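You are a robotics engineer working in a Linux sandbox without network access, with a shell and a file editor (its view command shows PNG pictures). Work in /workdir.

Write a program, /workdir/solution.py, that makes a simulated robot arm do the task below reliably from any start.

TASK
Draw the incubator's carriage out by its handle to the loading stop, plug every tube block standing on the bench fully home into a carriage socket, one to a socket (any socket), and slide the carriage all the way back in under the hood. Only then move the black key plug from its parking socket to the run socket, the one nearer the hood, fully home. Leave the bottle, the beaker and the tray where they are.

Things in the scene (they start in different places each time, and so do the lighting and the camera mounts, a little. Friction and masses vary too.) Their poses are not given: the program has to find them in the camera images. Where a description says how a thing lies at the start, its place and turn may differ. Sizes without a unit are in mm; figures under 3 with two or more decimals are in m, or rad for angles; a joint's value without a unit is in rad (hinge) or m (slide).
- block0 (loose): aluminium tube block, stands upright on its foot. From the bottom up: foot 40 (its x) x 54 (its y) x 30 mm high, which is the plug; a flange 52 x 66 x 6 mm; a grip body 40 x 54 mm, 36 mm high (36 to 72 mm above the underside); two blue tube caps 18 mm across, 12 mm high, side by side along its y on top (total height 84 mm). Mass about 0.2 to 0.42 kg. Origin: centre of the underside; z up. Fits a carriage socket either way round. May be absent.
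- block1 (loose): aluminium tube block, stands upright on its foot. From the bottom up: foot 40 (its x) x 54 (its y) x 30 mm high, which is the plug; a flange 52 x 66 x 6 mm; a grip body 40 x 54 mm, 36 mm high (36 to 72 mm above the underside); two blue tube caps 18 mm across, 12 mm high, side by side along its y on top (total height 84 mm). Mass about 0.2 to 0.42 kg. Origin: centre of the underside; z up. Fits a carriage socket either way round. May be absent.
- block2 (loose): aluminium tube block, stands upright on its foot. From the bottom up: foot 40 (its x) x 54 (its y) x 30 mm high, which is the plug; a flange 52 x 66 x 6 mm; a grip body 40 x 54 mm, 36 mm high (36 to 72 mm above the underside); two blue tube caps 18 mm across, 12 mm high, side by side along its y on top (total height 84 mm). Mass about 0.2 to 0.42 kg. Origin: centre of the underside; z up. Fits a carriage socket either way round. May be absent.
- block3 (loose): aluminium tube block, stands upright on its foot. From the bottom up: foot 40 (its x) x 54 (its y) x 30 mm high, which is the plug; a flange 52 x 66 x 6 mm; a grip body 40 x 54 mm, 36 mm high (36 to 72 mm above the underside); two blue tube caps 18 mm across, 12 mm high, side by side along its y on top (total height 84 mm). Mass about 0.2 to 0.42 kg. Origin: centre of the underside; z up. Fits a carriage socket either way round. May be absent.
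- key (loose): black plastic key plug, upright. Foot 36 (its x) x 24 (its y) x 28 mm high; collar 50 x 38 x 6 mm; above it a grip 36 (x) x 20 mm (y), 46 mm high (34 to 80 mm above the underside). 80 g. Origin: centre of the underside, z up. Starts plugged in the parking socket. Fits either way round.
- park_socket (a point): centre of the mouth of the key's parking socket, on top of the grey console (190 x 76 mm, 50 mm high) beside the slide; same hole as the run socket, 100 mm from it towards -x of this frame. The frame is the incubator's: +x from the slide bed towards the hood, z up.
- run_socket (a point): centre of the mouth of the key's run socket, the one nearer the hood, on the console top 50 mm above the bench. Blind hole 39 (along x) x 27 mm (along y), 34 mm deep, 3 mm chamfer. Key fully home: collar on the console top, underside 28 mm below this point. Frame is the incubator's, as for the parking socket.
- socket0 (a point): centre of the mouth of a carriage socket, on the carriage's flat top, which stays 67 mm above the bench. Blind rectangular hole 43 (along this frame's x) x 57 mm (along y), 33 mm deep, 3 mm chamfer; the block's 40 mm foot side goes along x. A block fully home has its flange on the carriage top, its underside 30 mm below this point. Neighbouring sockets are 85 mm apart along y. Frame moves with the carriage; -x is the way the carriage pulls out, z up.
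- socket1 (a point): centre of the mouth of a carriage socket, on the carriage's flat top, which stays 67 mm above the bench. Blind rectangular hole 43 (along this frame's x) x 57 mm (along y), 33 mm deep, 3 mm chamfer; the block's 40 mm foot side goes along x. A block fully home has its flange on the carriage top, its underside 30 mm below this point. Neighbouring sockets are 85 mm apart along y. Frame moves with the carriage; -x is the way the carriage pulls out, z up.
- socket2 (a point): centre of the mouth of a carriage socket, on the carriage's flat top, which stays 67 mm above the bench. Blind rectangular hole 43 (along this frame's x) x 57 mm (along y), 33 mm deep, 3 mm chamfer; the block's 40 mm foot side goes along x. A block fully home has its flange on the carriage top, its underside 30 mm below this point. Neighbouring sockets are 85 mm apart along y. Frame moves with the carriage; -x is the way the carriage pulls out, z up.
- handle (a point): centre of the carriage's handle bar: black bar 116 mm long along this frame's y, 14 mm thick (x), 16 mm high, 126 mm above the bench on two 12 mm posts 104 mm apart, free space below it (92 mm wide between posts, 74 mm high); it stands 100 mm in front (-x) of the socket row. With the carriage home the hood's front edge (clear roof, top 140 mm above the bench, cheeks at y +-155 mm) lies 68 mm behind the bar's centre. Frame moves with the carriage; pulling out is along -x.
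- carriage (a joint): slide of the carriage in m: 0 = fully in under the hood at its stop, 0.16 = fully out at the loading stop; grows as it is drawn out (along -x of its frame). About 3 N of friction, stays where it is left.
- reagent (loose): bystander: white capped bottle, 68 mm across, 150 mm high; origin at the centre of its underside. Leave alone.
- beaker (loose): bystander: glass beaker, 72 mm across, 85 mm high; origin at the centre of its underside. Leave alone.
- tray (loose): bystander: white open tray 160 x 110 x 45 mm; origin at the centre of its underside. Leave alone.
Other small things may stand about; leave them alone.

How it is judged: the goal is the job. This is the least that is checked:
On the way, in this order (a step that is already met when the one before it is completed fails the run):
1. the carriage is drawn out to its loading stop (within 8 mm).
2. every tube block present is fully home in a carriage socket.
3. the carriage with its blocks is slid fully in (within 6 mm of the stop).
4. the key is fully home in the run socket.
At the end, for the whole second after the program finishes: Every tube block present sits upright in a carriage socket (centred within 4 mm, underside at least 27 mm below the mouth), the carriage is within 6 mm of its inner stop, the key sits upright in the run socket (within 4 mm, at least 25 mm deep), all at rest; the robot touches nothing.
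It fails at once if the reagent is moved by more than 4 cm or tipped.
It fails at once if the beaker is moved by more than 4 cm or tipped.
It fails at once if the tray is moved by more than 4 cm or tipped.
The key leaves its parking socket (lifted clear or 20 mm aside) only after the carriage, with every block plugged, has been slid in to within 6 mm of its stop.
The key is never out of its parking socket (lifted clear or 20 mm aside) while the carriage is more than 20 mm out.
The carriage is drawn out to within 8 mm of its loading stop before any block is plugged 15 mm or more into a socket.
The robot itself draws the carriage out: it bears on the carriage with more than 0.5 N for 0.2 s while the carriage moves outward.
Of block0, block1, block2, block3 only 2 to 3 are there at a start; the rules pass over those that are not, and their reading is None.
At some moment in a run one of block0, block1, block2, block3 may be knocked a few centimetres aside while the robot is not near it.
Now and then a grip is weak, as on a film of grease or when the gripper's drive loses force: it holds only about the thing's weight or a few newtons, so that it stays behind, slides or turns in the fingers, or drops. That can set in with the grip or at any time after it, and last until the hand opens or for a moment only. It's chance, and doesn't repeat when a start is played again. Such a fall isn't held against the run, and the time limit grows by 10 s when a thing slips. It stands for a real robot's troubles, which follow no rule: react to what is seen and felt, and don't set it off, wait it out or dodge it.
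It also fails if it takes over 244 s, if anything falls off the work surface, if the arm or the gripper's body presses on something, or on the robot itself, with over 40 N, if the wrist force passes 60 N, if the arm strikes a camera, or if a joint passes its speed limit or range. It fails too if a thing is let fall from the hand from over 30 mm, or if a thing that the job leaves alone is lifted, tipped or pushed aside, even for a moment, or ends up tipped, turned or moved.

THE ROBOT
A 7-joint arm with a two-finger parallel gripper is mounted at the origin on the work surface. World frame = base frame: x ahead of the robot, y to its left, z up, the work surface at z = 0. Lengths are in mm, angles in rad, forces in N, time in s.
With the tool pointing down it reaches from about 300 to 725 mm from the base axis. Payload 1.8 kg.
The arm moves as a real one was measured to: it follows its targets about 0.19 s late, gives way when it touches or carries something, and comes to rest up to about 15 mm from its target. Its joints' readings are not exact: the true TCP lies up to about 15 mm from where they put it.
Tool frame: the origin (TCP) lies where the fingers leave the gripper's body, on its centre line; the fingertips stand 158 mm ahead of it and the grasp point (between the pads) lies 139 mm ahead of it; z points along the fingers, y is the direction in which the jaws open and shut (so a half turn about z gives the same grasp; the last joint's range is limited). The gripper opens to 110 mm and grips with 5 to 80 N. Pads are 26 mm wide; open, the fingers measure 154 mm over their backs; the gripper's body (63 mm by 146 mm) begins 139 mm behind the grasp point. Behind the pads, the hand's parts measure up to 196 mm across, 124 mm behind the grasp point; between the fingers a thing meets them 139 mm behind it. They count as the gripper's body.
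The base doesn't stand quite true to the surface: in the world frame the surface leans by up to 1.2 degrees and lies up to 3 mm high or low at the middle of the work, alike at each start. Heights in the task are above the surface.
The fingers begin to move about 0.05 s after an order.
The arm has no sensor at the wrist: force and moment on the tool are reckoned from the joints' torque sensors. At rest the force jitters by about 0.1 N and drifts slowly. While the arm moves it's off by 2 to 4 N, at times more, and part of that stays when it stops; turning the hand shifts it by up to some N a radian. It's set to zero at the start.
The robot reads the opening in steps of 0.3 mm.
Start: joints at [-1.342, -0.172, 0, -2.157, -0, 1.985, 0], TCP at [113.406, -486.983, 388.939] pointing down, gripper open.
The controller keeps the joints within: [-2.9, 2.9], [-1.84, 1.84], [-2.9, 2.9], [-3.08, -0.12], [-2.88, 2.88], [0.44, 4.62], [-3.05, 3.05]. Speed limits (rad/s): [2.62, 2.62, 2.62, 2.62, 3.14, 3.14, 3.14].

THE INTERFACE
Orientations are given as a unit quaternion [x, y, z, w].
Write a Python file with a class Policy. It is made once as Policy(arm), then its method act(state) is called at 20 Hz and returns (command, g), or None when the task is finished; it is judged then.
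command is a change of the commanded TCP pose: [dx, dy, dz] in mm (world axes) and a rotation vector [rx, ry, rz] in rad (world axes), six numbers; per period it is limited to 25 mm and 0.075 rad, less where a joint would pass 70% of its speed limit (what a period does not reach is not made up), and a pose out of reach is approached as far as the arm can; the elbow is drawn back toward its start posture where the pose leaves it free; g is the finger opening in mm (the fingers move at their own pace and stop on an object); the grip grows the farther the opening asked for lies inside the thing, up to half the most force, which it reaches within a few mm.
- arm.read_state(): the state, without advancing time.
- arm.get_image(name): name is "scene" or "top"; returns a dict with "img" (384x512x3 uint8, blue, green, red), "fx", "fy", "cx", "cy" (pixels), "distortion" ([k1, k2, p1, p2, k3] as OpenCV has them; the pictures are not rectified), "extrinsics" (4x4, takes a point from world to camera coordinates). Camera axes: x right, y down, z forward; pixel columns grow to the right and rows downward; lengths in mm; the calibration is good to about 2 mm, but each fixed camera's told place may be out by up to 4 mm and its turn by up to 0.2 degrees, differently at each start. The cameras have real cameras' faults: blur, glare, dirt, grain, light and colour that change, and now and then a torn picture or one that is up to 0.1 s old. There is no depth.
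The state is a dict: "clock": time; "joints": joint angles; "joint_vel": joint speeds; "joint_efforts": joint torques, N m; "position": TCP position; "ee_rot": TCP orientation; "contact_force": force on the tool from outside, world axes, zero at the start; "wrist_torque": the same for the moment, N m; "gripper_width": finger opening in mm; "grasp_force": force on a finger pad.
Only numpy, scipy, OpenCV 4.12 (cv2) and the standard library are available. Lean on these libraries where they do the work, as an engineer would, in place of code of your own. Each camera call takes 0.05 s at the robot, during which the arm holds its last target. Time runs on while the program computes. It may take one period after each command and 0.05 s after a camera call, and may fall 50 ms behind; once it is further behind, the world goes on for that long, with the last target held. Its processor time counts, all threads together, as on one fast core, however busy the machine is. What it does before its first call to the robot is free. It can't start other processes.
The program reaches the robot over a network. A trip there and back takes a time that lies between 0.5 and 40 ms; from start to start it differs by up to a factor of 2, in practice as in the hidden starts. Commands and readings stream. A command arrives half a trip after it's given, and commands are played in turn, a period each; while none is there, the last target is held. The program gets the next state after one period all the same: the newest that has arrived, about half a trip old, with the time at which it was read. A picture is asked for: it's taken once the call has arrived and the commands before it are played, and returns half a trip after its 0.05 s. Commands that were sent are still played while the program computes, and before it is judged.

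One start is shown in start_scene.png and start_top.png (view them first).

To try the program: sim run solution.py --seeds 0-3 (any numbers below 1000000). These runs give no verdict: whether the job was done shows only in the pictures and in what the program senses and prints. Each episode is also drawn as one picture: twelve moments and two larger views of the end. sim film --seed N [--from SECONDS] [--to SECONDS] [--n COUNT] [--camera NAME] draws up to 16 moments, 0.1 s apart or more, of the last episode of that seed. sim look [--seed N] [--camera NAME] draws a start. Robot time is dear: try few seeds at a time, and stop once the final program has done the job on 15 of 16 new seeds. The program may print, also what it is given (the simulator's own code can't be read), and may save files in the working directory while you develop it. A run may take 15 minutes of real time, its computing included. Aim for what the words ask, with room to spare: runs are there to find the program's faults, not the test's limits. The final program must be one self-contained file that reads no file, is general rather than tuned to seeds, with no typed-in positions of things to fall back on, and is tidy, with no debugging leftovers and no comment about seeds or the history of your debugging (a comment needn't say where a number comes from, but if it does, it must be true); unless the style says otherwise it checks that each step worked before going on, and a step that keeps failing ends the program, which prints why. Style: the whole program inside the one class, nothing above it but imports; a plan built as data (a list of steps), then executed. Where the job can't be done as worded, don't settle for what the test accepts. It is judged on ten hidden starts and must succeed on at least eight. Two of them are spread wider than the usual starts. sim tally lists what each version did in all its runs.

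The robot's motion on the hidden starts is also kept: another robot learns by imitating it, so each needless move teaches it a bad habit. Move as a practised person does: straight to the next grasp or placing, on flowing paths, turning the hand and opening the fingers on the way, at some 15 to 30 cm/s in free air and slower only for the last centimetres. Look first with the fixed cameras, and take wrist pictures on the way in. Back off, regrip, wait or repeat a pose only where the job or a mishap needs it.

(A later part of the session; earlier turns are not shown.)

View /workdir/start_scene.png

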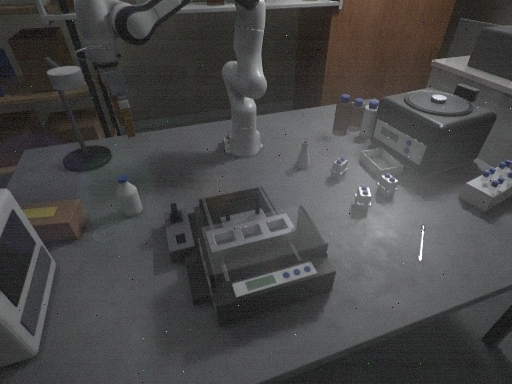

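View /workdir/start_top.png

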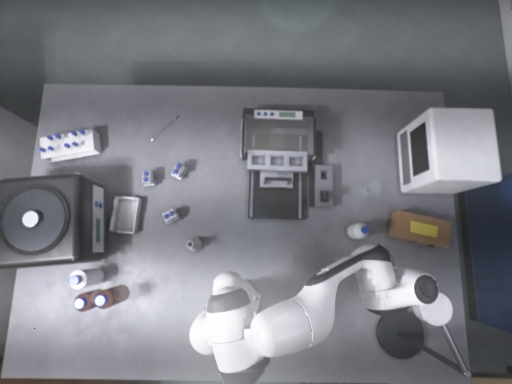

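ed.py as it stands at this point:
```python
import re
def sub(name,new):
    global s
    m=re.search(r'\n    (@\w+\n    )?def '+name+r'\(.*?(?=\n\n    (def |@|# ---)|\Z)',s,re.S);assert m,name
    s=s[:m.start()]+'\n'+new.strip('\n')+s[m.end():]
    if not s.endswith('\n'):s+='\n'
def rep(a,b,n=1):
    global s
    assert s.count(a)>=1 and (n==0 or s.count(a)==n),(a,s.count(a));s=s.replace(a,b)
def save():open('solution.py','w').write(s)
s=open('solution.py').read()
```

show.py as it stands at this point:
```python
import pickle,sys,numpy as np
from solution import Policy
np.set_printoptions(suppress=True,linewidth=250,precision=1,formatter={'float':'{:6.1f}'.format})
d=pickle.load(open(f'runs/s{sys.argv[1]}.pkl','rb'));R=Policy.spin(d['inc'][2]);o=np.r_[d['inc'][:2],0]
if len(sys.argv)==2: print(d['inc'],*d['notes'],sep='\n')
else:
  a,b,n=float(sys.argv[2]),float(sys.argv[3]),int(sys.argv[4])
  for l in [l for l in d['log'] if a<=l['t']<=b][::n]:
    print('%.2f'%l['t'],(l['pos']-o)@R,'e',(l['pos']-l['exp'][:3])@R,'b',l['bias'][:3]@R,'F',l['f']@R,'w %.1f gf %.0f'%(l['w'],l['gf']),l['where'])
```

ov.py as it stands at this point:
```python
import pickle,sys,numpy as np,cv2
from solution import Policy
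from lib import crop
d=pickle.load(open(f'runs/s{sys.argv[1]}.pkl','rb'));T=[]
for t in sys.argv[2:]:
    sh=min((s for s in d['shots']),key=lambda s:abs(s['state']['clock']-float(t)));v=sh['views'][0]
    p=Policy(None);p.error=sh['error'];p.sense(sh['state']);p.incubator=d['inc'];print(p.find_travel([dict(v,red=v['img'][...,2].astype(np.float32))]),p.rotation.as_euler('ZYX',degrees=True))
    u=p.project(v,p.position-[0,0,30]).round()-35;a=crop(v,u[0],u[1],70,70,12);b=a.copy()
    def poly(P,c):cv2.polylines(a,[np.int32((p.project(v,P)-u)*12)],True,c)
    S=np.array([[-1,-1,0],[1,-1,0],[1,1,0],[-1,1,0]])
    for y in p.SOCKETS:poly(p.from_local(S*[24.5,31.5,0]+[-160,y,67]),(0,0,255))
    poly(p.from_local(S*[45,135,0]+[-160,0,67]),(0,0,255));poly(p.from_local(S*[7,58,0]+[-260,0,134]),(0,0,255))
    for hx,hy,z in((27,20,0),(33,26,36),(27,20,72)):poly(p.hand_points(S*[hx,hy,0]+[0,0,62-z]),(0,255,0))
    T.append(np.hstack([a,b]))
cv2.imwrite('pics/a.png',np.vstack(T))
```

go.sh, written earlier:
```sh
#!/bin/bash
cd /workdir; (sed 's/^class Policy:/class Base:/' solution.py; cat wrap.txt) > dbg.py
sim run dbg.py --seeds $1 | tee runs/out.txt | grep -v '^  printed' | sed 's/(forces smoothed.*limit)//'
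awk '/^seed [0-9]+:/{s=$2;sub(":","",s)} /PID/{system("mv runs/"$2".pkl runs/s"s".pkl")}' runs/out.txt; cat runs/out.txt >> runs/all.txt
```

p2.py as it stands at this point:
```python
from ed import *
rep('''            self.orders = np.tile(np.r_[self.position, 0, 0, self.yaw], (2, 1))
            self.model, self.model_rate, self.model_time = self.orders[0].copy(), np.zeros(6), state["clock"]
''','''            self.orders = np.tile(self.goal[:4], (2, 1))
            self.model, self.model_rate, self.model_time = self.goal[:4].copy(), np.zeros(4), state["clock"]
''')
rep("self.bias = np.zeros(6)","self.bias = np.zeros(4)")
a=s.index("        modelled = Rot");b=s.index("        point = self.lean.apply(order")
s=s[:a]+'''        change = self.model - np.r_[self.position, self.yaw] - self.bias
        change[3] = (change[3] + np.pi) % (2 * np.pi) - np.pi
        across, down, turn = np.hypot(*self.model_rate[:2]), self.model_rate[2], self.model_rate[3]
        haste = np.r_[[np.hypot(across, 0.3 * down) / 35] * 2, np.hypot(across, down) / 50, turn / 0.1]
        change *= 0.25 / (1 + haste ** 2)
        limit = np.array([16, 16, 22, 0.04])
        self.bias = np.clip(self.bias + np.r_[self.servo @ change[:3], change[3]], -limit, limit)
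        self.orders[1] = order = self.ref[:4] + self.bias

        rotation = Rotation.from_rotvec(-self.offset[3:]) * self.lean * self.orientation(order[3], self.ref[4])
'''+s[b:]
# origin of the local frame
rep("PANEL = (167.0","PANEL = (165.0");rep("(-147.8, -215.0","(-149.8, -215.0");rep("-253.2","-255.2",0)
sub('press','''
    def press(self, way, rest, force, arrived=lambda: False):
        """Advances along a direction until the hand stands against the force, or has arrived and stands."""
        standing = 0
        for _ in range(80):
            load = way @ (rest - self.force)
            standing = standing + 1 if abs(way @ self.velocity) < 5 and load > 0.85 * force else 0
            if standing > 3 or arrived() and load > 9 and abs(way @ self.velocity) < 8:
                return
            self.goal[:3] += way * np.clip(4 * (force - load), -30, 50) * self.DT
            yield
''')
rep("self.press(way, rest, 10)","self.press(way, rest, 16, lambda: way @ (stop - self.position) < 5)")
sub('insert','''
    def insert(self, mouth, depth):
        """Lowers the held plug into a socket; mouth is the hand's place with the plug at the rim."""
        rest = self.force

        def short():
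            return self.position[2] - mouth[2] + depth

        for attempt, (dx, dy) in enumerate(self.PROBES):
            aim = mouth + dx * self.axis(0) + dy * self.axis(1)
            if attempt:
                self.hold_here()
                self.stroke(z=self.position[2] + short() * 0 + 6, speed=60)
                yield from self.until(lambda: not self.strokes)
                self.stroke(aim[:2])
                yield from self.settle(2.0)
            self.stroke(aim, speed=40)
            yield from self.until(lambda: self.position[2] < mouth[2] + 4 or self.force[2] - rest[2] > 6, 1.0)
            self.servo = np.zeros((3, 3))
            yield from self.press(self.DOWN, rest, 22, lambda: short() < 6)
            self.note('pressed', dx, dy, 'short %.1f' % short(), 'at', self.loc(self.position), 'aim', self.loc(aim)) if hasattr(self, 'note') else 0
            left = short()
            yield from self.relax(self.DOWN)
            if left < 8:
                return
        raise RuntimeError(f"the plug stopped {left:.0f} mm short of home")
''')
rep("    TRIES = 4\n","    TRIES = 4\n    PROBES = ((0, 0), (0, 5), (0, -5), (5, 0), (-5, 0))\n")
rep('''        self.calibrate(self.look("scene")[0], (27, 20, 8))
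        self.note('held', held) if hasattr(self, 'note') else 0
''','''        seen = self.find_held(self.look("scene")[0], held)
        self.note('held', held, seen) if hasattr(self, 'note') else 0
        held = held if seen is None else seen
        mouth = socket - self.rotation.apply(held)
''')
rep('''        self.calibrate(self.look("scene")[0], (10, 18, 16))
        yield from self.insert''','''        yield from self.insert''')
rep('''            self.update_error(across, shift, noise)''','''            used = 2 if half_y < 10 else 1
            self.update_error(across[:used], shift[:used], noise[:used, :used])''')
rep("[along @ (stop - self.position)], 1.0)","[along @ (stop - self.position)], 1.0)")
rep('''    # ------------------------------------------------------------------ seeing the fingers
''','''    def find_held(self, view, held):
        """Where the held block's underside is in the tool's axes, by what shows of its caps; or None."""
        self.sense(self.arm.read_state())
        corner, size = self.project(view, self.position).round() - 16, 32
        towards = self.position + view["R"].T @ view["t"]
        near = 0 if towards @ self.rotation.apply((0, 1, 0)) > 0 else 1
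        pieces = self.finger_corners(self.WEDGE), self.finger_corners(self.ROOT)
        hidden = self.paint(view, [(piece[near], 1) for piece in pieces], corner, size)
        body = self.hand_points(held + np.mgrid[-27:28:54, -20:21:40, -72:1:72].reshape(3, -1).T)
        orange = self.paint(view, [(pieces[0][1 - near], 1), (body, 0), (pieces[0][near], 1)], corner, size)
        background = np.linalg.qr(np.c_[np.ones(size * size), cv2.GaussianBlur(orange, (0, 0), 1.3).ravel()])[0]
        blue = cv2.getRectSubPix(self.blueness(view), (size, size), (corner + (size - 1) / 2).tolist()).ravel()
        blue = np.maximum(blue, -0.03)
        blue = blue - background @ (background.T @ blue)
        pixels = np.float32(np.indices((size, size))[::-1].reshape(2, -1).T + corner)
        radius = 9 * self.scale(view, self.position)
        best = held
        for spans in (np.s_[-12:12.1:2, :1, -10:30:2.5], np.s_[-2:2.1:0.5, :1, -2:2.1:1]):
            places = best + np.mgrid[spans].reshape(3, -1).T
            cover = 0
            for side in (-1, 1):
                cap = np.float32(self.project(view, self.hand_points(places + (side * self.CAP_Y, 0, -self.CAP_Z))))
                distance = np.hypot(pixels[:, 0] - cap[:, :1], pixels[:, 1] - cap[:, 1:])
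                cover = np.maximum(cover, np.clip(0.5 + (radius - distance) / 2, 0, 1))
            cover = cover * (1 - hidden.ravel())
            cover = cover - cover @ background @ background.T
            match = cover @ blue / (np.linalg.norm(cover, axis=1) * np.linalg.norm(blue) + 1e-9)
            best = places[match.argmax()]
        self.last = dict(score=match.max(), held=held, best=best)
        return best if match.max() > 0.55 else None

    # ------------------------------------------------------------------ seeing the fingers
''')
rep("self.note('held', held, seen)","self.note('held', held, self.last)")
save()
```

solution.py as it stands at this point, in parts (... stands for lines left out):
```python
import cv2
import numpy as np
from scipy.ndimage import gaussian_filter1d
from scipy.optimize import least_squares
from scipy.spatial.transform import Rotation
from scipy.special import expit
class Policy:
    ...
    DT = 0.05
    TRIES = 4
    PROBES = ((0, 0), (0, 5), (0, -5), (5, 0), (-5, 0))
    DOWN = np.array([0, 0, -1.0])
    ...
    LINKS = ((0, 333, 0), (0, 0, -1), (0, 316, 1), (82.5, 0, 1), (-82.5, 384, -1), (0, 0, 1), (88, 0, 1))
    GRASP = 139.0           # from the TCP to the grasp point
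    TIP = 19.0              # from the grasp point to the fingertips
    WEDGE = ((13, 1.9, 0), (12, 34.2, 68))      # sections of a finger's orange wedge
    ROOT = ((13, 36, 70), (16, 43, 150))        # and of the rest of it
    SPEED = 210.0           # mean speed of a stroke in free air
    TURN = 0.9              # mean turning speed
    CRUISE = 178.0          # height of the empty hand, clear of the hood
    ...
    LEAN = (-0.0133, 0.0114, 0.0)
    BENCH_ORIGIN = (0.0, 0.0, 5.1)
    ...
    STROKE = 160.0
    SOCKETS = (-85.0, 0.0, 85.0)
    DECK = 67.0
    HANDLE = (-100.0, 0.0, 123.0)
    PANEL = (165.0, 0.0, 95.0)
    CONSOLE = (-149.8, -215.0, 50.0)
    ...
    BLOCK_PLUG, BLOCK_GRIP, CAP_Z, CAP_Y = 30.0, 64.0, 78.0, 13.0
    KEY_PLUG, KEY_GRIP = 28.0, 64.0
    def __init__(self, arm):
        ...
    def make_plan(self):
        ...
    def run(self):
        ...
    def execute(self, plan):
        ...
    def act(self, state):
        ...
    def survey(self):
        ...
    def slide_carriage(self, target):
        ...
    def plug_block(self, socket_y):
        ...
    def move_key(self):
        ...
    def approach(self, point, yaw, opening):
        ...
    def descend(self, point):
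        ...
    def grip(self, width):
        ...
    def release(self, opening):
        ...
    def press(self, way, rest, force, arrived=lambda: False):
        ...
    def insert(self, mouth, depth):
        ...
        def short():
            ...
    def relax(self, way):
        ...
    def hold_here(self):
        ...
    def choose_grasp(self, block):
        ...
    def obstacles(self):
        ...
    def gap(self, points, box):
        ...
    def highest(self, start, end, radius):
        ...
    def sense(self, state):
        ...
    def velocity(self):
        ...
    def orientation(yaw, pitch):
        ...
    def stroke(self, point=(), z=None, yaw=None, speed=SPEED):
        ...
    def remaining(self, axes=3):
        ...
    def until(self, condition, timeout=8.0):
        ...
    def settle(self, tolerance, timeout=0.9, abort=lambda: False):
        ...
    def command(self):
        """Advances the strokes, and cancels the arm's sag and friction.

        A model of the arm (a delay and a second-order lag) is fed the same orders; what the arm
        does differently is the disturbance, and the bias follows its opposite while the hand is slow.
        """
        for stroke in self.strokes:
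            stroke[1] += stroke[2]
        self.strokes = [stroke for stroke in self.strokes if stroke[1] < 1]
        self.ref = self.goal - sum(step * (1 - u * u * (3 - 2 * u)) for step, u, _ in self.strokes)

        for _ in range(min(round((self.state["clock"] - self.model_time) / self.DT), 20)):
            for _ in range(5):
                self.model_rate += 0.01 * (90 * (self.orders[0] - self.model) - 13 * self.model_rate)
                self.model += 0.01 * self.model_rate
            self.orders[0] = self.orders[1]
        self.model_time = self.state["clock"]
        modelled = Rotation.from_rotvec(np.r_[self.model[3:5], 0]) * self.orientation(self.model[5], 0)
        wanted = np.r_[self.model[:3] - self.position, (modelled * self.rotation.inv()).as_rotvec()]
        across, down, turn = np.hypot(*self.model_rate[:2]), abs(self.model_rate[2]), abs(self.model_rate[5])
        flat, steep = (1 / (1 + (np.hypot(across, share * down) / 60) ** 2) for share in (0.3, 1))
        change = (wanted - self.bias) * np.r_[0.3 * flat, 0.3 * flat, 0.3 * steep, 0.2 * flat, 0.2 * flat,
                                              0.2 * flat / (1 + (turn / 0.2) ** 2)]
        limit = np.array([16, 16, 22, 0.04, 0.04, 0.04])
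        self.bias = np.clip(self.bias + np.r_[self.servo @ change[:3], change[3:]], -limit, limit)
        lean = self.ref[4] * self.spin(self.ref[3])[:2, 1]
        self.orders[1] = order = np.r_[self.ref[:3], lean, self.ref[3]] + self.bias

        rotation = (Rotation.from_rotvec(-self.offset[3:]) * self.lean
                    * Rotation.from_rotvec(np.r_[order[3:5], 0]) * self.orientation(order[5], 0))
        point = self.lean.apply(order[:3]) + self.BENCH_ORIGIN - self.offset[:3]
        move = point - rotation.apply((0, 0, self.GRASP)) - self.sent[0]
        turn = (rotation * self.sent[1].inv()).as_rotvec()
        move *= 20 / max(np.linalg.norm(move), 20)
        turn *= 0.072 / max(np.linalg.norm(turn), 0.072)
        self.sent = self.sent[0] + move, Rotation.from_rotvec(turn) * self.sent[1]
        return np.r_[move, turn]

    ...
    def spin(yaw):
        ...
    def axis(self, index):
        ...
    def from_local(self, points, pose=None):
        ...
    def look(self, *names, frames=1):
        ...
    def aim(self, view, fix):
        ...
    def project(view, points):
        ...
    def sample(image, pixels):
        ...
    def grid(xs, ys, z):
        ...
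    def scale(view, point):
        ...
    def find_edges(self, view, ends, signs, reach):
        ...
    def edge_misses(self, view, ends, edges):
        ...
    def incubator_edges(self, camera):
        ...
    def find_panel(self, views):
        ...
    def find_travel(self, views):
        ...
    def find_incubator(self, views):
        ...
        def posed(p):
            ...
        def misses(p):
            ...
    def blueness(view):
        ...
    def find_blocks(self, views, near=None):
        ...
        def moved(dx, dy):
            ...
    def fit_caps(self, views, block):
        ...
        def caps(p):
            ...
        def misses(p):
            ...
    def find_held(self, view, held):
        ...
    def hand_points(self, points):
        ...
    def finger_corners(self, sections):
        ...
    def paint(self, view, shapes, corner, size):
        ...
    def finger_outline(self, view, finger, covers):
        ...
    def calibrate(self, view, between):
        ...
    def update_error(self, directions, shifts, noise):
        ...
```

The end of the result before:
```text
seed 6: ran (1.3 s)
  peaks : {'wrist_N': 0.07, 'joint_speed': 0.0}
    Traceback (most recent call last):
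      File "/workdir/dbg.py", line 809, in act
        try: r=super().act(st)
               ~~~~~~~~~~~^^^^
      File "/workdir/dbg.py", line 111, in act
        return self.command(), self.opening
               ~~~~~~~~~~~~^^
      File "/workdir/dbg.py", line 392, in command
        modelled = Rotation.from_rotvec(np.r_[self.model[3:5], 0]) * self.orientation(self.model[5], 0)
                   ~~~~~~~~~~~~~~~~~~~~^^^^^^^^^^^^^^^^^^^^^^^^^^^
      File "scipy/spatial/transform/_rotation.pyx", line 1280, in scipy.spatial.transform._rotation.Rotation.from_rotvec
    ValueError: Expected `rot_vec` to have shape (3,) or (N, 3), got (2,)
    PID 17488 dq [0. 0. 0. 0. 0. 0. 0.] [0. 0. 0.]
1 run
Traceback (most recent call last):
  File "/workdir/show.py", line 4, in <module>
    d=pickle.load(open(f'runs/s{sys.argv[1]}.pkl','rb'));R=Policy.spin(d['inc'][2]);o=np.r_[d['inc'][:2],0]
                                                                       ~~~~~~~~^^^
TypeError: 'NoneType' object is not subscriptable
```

```bash
cd /workdir; cat >> ed.py <<'E'
def between(a,b,new):
    global s
    i=s.index(a);j=s.index(b,i);s=s[:i]+new+s[j:]
E
cat > p3.py <<'E'
from ed import *
between("        modelled = Rot","        point = self.lean.apply(order",'''        change = self.model - np.r_[self.position, self.yaw] - self.bias
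        change[3] = (change[3] + np.pi) % (2 * np.pi) - np.pi
        across, down, turn = np.hypot(*self.model_rate[:2]), self.model_rate[2], self.model_rate[3]
        haste = np.r_[[np.hypot(across, 0.3 * down) / 35] * 2, np.hypot(across, down) / 50, turn / 0.1]
        change *= 0.25 / (1 + haste ** 2)
        limit = np.array([16, 16, 22, 0.04])
        self.bias = np.clip(self.bias + np.r_[self.servo @ change[:3], change[3]], -limit, limit)
        self.orders[1] = order = self.ref[:4] + self.bias

        rotation = Rotation.from_rotvec(-self.offset[3:]) * self.lean * self.orientation(order[3], self.ref[4])
''')
save()
E
python3 p3.py; sed -i "s/exp=s.model\[:3\]-s.bias\[:3\]/exp=s.goal[:3].copy()/" wrap.txt; ./go.sh 6;  python3 show.py 6
```

```text
seed 6: ran (55.57 s, 0.64 s of it while the program computed)
  peaks : {'wrist_N': 46.51, 'joint_speed': 0.47}
    27.2 s, plug block 1: the plug stopped 32 mm short of home
    54.3 s, plug block 1: the plug stopped 32 mm short of home
    Traceback (most recent call last):
      File "/workdir/dbg.py", line 806, in act
        try: r=super().act(st)
               ~~~~~~~~~~~^^^^
      File "/workdir/dbg.py", line 108, in act
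        next(self.job)
        ~~~~^^^^^^^^^^
      File "/workdir/dbg.py", line 79, in run
        if (yield from self.execute(self.make_plan())):
            ^^^^^^^^^^^^^^^^^^^^^^^^^^^^^^^^^^^^^^^^^
      File "/workdir/dbg.py", line 87, in execute
        yield from action(*arguments)
      File "/workdir/dbg.py", line 152, in plug_block
        index = min(range(len(self.blocks)), key=lambda i: np.hypot(*(self.blocks[i][:2] - socket[:2])))
    ValueError: min() iterable argument is empty
    PID 17530 dq [ 5.8  3.6  3.  -7.   3.3 -5.5 -0. ] [-1.2 -0.5  1.5]
seed 6 drawn, picture: /workdir/pics/film_23_6.png
1 run
[ 630.4  -57.2   -0.0]
5.21 cal score 0.93 good 1.00 [ 4.4 -1.2] [ 2.5 -1.5] sd [0.9 1.1] off [0.4 2.5 1.3] local [-137.7    3.4  121.5] v [0.  0.1 0.1] w 11.7 cpu 0.026
7.11 touch [-7.]
7.46 cal score 0.93 good 1.00 [0. 0.] [ 0.1 -1.5] sd [0.8 1.1] off [-6.3  4.1 -2.9] local [-259.9    3.6  116.5] v [-0.9 -9.6  0.2] w 57.7 cpu 0.023
10.71 cal score 0.95 good 0.82 [-2.4  1.7] [-2.4  5.2] sd [1.  1.6] off [-9.2 -0.2 -3.1] local [-266.8  310.6   62.4] v [-0.1 -0.  -0.3] w 38.1 cpu 0.024
13.57 held [ 2.8  0.  62.4] {'score': np.float64(0.8230578589609243), 'held': array([ 2.8,  0. , 62.4]), 'best': array([ 2.3,  0. , 59.9])}
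15.02 pressed 0 0 short 31.9 at [-149.3   -4.2  128.8] aim [-159.2   -2.4  126.9]
18.07 pressed 0 5 short 32.0 at [-159.5    3.2  128.8] aim [-159.2    2.6  126.9]
21.27 pressed 0 -5 short 32.1 at [-158.    -7.3  128.9] aim [-159.2   -7.4  126.9]
24.12 pressed 5 0 short 32.0 at [-152.4   -1.8  128.8] aim [-154.2   -2.4  126.9]
26.97 pressed -5 0 short 32.1 at [-166.3   -1.6  128.9] aim [-164.2   -2.4  126.9]
31.52 cal score 0.85 good 0.67 [-0.9  1.6] [-1.1  2.8] sd [1.5 1.5] off [-10.2   0.1  -4. ] local [-188.7  440.5   58.3] v [ 0.  -0.1 -0.5] w 38.1 cpu 0.021
35.02 held [ 4.2  0.  58.2] {'score': np.float64(0.7150533508477057), 'held': array([ 4.2,  0. , 58.2]), 'best': array([ 0.7,  0. , 54.2])}
37.32 pressed 0 0 short 36.2 at [-140.5   49.3  127.3] aim [-160.2   -4.   121.1]
41.72 pressed 0 5 short 31.9 at [-129.2   -0.8  123. ] aim [-160.2    1.   121.1]
45.72 pressed 0 -5 short 31.9 at [-144.6  -10.7  123. ] aim [-160.2   -9.   121.1]
49.92 pressed 5 0 short 31.7 at [-132.9   -2.4  122.8] aim [-155.2   -4.   121.1]
54.07 pressed -5 0 short 31.9 at [-149.9   -5.1  123. ] aim [-165.2   -4.   121.1]
```

```bash
cd /workdir; python3 show.py 6 12.4 18.4 2; sim film --seed 6 --from 13.5 --to 27 --n 6 --camera scene; python3 ov.py 6 13.5
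```

View /workdir/pics/a.png

```text
12.41 [-185.6   64.1  148.9] e [ -25.6   66.9   -0.5] b [   1.5    0.8    7.4] F [  -5.7   -5.2   -1.6] w 38.1 gf 40 plug_block/until
12.51 [-179.5   41.9  150.6] e [ -19.5   44.8    7.2] b [   1.5    0.7    7.4] F [  -4.3   -6.0   -1.6] w 38.1 gf 40 plug_block/settle/until
12.61 [-173.7   23.9  151.4] e [ -13.7   26.8    8.0] b [   1.7    0.6    7.3] F [  -2.9   -6.5   -1.8] w 38.1 gf 40 plug_block/settle/until
12.71 [-169.9   10.5  150.1] e [  -9.9   13.3    6.7] b [   1.9    0.4    7.1] F [  -4.0   -6.7   -2.8] w 38.1 gf 40 plug_block/settle/until
12.81 [-168.2    2.5  147.2] e [  -8.2    5.3    3.8] b [   2.9   -0.2    6.6] F [  -3.8   -6.8   -3.2] w 38.1 gf 40 plug_block/settle/until
12.91 [-167.5   -0.2  144.6] e [  -7.5    2.6    1.2] b [   5.3   -1.3    6.3] F [  -4.0   -5.4   -3.0] w 38.1 gf 40 plug_block/settle/until
13.01 [-166.8   -0.4  143.1] e [  -6.8    2.4   -0.2] b [   7.2   -2.2    6.4] F [  -4.5   -5.1   -2.9] w 38.1 gf 40 plug_block/settle/until
13.11 [-165.2   -0.5  142.8] e [  -5.2    2.3   -0.6] b [   8.3   -2.9    6.6] F [  -4.6   -5.8   -3.4] w 38.1 gf 40 plug_block/settle/until
13.21 [-163.1   -1.2  143.1] e [  -3.1    1.6   -0.3] b [   8.9   -3.2    6.6] F [  -4.2   -5.5   -3.6] w 38.1 gf 40 plug_block/settle/until
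13.31 [-161.3   -2.3  143.5] e [  -1.3    0.5    0.1] b [   9.1   -3.3    6.5] F [  -4.3   -6.1   -3.7] w 38.1 gf 40 plug_block/settle/until
13.41 [-160.0   -3.3  143.6] e [  -0.0   -0.5    0.3] b [   9.0   -3.0    6.4] F [  -4.4   -6.0   -3.8] w 38.1 gf 40 plug_block/settle/until
13.51 [-159.4   -4.2  143.4] e [  -0.2   -1.7   16.6] b [   8.8   -2.6    6.4] F [  -4.2   -6.1   -3.7] w 38.1 gf 40 plug_block/insert/until
13.67 [-159.4   -4.1  143.3] e [  -0.3   -1.7   16.4] b [   8.7   -2.2    6.4] F [  -4.3   -6.2   -3.6] w 38.1 gf 40 plug_block/insert/until
13.77 [-159.5   -4.0  142.9] e [  -0.4   -1.5   16.0] b [   8.6   -1.9    6.2] F [  -4.1   -6.2   -3.2] w 38.1 gf 40 plug_block/insert/until
13.87 [-159.8   -3.9  141.4] e [  -0.6   -1.4   14.6] b [   8.7   -1.6    5.7] F [  -3.7   -7.0   -2.5] w 38.1 gf 40 plug_block/insert/until
13.97 [-158.9   -4.0  138.2] e [   0.3   -1.6   11.3] b [   8.5   -1.3    4.9] F [  -3.9   -7.1   -2.5] w 38.1 gf 40 plug_block/insert/until
14.07 [-157.8   -4.3  133.7] e [   1.4   -1.8    6.8] b [   8.0   -0.8    4.1] F [  -3.7   -6.8   -2.4] w 38.1 gf 40 plug_block/insert/until
14.17 [-157.2   -4.4  129.5] e [   1.9   -1.9    4.5] b [   7.7   -0.5    3.8] F [  -6.1   -5.2    9.0] w 38.1 gf 40 plug_block/insert/press
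14.27 [-156.1   -4.1  129.8] e [   3.1   -1.6    9.8] b [   7.7   -0.5    3.8] F [  -4.9   -6.5    0.7] w 38.1 gf 40 plug_block/insert/press
14.37 [-155.6   -4.1  129.8] e [   3.5   -1.7   14.7] b [   7.7   -0.5    3.8] F [  -5.0   -6.0    1.9] w 38.1 gf 40 plug_block/insert/press
14.47 [-154.7   -4.2  129.6] e [   4.5   -1.7   19.6] b [   7.7   -0.5    3.8] F [  -6.0   -5.7    4.7] w 38.1 gf 40 plug_block/insert/press
14.57 [-153.5   -4.3  129.4] e [   5.7   -1.8   23.9] b [   7.7   -0.5    3.8] F [  -6.9   -5.6    7.8] w 38.1 gf 40 plug_block/insert/press
14.67 [-152.3   -4.2  129.1] e [   6.9   -1.8   26.9] b [   7.7   -0.5    3.8] F [  -7.5   -5.5   10.8] w 38.1 gf 40 plug_block/insert/press
14.77 [-151.2   -4.2  129.0] e [   7.9   -1.8   28.9] b [   7.7   -0.5    3.8] F [  -7.9   -5.4   13.4] w 38.1 gf 40 plug_block/insert/press
14.87 [-150.5   -4.3  128.9] e [   8.7   -1.8   30.2] b [   7.7   -0.5    3.8] F [  -8.4   -5.2   15.2] w 38.1 gf 40 plug_block/insert/press
14.97 [-149.7   -4.3  128.8] e [   9.5   -1.8   31.3] b [   7.7   -0.5    3.8] F [  -8.2   -5.0   15.6] w 38.1 gf 40 plug_block/insert/press
15.07 [-148.9   -4.2  128.8] e [  10.2   -1.8   -0.0] b [   7.7   -0.5    0.0] F [  -8.1   -5.1   16.0] w 38.1 gf 40 plug_block/insert/relax/until
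15.17 [-148.5   -4.4  129.1] e [  10.6   -2.0    0.3] b [   7.7   -0.5    0.0] F [  -6.0   -5.7    6.3] w 38.1 gf 40 plug_block/insert/relax/until
15.27 [-148.5   -4.5  129.2] e [   0.0    0.0   -6.0] b [  -3.0    1.6   -1.3] F [  -5.2   -5.4    3.9] w 38.1 gf 40 plug_block/insert/until
15.37 [-148.5   -4.5  129.2] e [   0.0    0.0   -6.0] b [  -3.0    1.6   -1.5] F [  -4.9   -5.4    3.6] w 38.1 gf 40 plug_block/insert/until
15.47 [-148.4   -4.6  129.3] e [  10.8   -7.1   -5.9] b [  -3.0    1.6   -0.5] F [  -4.6   -5.5    1.6] w 38.1 gf 40 plug_block/insert/settle/until
15.57 [-148.4   -4.5  129.3] e [  10.8   -7.1   -5.9] b [  -3.1    1.7    1.3] F [  -4.3   -5.7    0.9] w 38.1 gf 40 plug_block/insert/settle/until
15.67 [-149.0   -4.0  129.4] e [  10.2   -6.6   -5.8] b [  -3.6    1.9    2.5] F [  -3.9   -6.6    0.1] w 38.1 gf 40 plug_block/insert/settle/until
15.77 [-151.3   -2.3  129.5] e [   7.8   -4.9   -5.7] b [  -4.2    2.3    3.5] F [  -2.7   -6.2   -1.7] w 38.1 gf 40 plug_block/insert/settle/until
15.87 [-154.0    0.0  129.6] e [   5.2   -2.5   -5.6] b [  -5.1    2.7    4.8] F [  -1.7   -6.4   -2.6] w 38.1 gf 40 plug_block/insert/settle/until
15.97 [-156.3    1.6  129.7] e [   2.8   -0.9   -5.5] b [  -5.9    2.9    6.3] F [  -2.1   -6.6   -3.3] w 38.1 gf 40 plug_block/insert/settle/until
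16.07 [-158.2    2.4  129.8] e [   1.0   -0.2   -5.3] b [  -6.1    3.0    7.7] F [  -2.2   -6.4   -3.6] w 38.1 gf 40 plug_block/insert/settle/until
16.17 [-159.4    2.5  130.6] e [  -0.2   -0.0   -4.5] b [  -5.9    3.0    8.8] F [  -2.5   -6.4   -3.2] w 38.1 gf 40 plug_block/insert/settle/until
16.27 [-159.9    2.4  132.0] e [  -0.7   -0.2   -3.2] b [  -5.7    3.1    9.6] F [  -2.5   -6.4   -3.5] w 38.1 gf 40 plug_block/insert/settle/until
16.37 [-160.1    2.2  133.3] e [  -0.9   -0.4   -1.8] b [  -5.5    3.2   10.0] F [  -3.2   -6.4   -3.4] w 38.1 gf 40 plug_block/insert/settle/until
16.47 [-160.2    2.2  134.4] e [  -1.0   -0.4    7.5] b [  -5.2    3.3   10.1] F [  -2.9   -6.5   -3.5] w 38.1 gf 40 plug_block/insert/until
16.57 [-160.3    2.3  135.0] e [  -1.1   -0.3    8.1] b [  -4.9    3.4   10.1] F [  -3.1   -6.3   -3.7] w 38.1 gf 40 plug_block/insert/until
16.67 [-160.5    2.4  134.8] e [  -1.3   -0.2    8.0] b [  -4.6    3.4    9.7] F [  -2.7   -6.3   -3.5] w 38.1 gf 40 plug_block/insert/until
16.77 [-162.0    2.5  133.6] e [  -2.8   -0.0    6.7] b [  -3.8    3.4    8.9] F [  -2.3   -7.1   -2.9] w 38.1 gf 40 plug_block/insert/until
16.87 [-164.0    2.7  131.9] e [  -4.8    0.1    5.1] b [  -2.3    3.4    7.8] F [  -3.0   -7.3   -2.4] w 38.1 gf 40 plug_block/insert/until
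16.97 [-165.1    2.7  131.0] e [  -6.0    0.2    4.1] b [  -0.6    3.3    6.7] F [  -2.9   -6.9   -2.6] w 38.1 gf 40 plug_block/insert/until
17.07 [-165.3    2.8  130.7] e [  -6.2    0.3    8.8] b [  -0.6    3.3    6.7] F [  -2.6   -6.9   -2.2] w 38.1 gf 40 plug_block/insert/press
17.17 [-165.6    2.9  129.9] e [  -6.5    0.3   13.0] b [  -0.6    3.3    6.7] F [  -3.0   -6.6   -1.9] w 38.1 gf 40 plug_block/insert/press
17.27 [-165.5    3.0  129.2] e [  -6.3    0.5   17.0] b [  -0.6    3.3    6.7] F [  -4.4   -6.4    4.9] w 38.1 gf 40 plug_block/insert/press
17.37 [-165.1    3.0  129.2] e [  -6.0    0.4   21.9] b [  -0.6    3.3    6.7] F [  -4.9   -6.4    5.5] w 38.1 gf 40 plug_block/insert/press
17.47 [-164.4    3.0  129.1] e [  -5.2    0.4   26.1] b [  -0.6    3.3    6.7] F [  -5.7   -6.2    8.2] w 38.1 gf 40 plug_block/insert/press
17.57 [-163.5    2.9  129.0] e [  -4.3    0.4   29.1] b [  -0.6    3.3    6.7] F [  -6.7   -5.8   11.1] w 38.1 gf 40 plug_block/insert/press
17.67 [-162.8    2.9  128.9] e [  -3.6    0.3   31.3] b [  -0.6    3.3    6.7] F [  -7.5   -5.6   12.9] w 38.1 gf 40 plug_block/insert/press
17.77 [-162.0    3.0  128.9] e [  -2.8    0.4   33.1] b [  -0.6    3.3    6.7] F [  -7.6   -5.4   14.3] w 38.1 gf 40 plug_block/insert/press
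17.87 [-161.1    3.1  128.8] e [  -1.9    0.5   34.5] b [  -0.6    3.3    6.7] F [  -7.6   -5.6   14.7] w 38.1 gf 40 plug_block/insert/press
17.97 [-160.3    3.2  128.8] e [  -1.1    0.6   35.5] b [  -0.6    3.3    6.7] F [  -7.7   -5.4   15.7] w 38.1 gf 40 plug_block/insert/press
18.07 [-159.5    3.2  128.8] e [  -0.4    0.7    0.0] b [  -0.6    3.3    0.0] F [  -8.0   -5.4   16.3] w 37.8 gf 40 plug_block/insert/relax/until
18.17 [-159.0    3.3  128.9] e [   0.2    0.7    0.1] b [  -0.6    3.3    0.0] F [  -7.3   -5.5   14.2] w 37.8 gf 40 plug_block/insert/relax/until
18.27 [-158.8    3.2  129.3] e [   0.0    0.0   -6.0] b [  -0.9    2.6   -0.9] F [  -6.0   -6.1    3.4] w 38.1 gf 40 plug_block/insert/until
18.37 [-158.8    3.2  129.3] e [   0.0   -0.1   -6.0] b [  -0.9    2.7   -1.6] F [  -6.0   -5.8    3.7] w 38.1 gf 40 plug_block/insert/until
picture: /workdir/pics/part_0_6.png
160.0 [ 8.82194126e+01 -1.22463740e-01 -1.79212854e+02]
```

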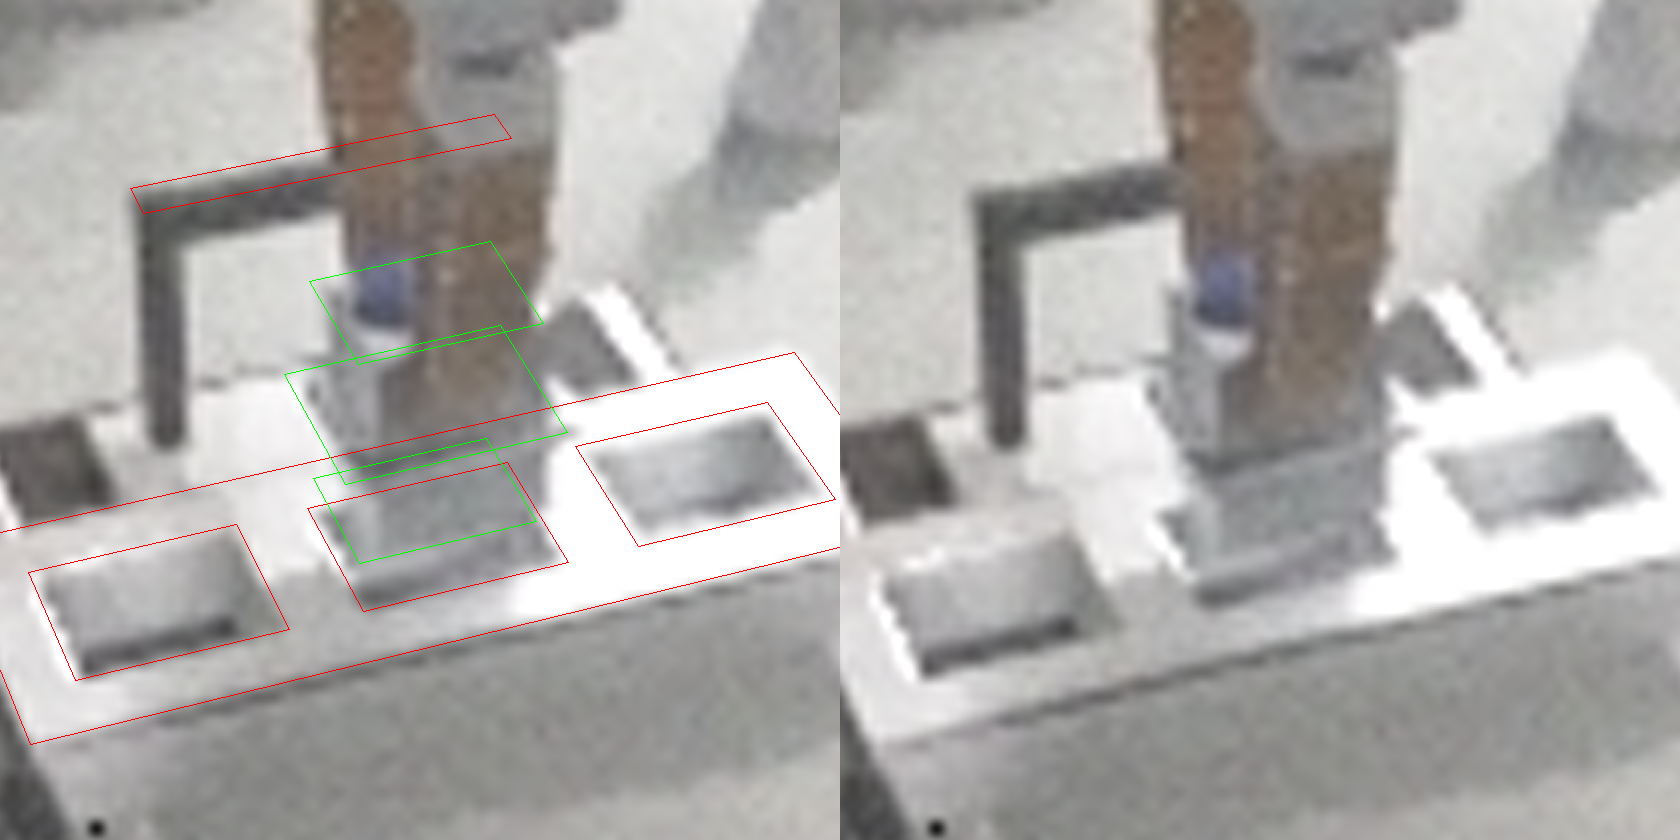

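```bash
cd /workdir; cat > sid3.py <<'E'
exec(open('sid2.py').read().split('for d in')[0])
u=np.array([np.interp(t-.19,ti,U[:,a]) for a in range(4)]).T
E=np.c_[X-u[:,:3],300*(Rm*Rot.from_euler('ZYX',np.c_[u[:,3],0*t,0*t+np.pi]).inv()).as_rotvec()]
e=np.array([np.linalg.pinv(j[:,[0,1,3,4,5,6]])@x for j,x in zip(J,E)])*1000
im=np.full((6*250,2000,3),255,np.uint8)
for k,j in enumerate([0,1,3,4,5,6]):
    y0=125+250*k
    for g in(-20,-10,0,10,20):cv2.line(im,(0,y0-g*5),(2000,y0-g*5),(220,220,220) if g else (120,120,120))
    for v,c in((e[:,k]*5,(0,0,255)),(-np.tanh(Qd[:,j]/.15)*100,(255,0,0))):
        cv2.polylines(im,[np.int32(np.c_[t*47,y0-np.clip(v,-124,124)])],False,c,1,cv2.LINE_AA)
    cv2.putText(im,f'q{j+1}',(5,y0-100),0,.8,0,2)
cv2.imwrite('pics/a.png',im)
E
python3 sid3.py
```

View /workdir/pics/a.png

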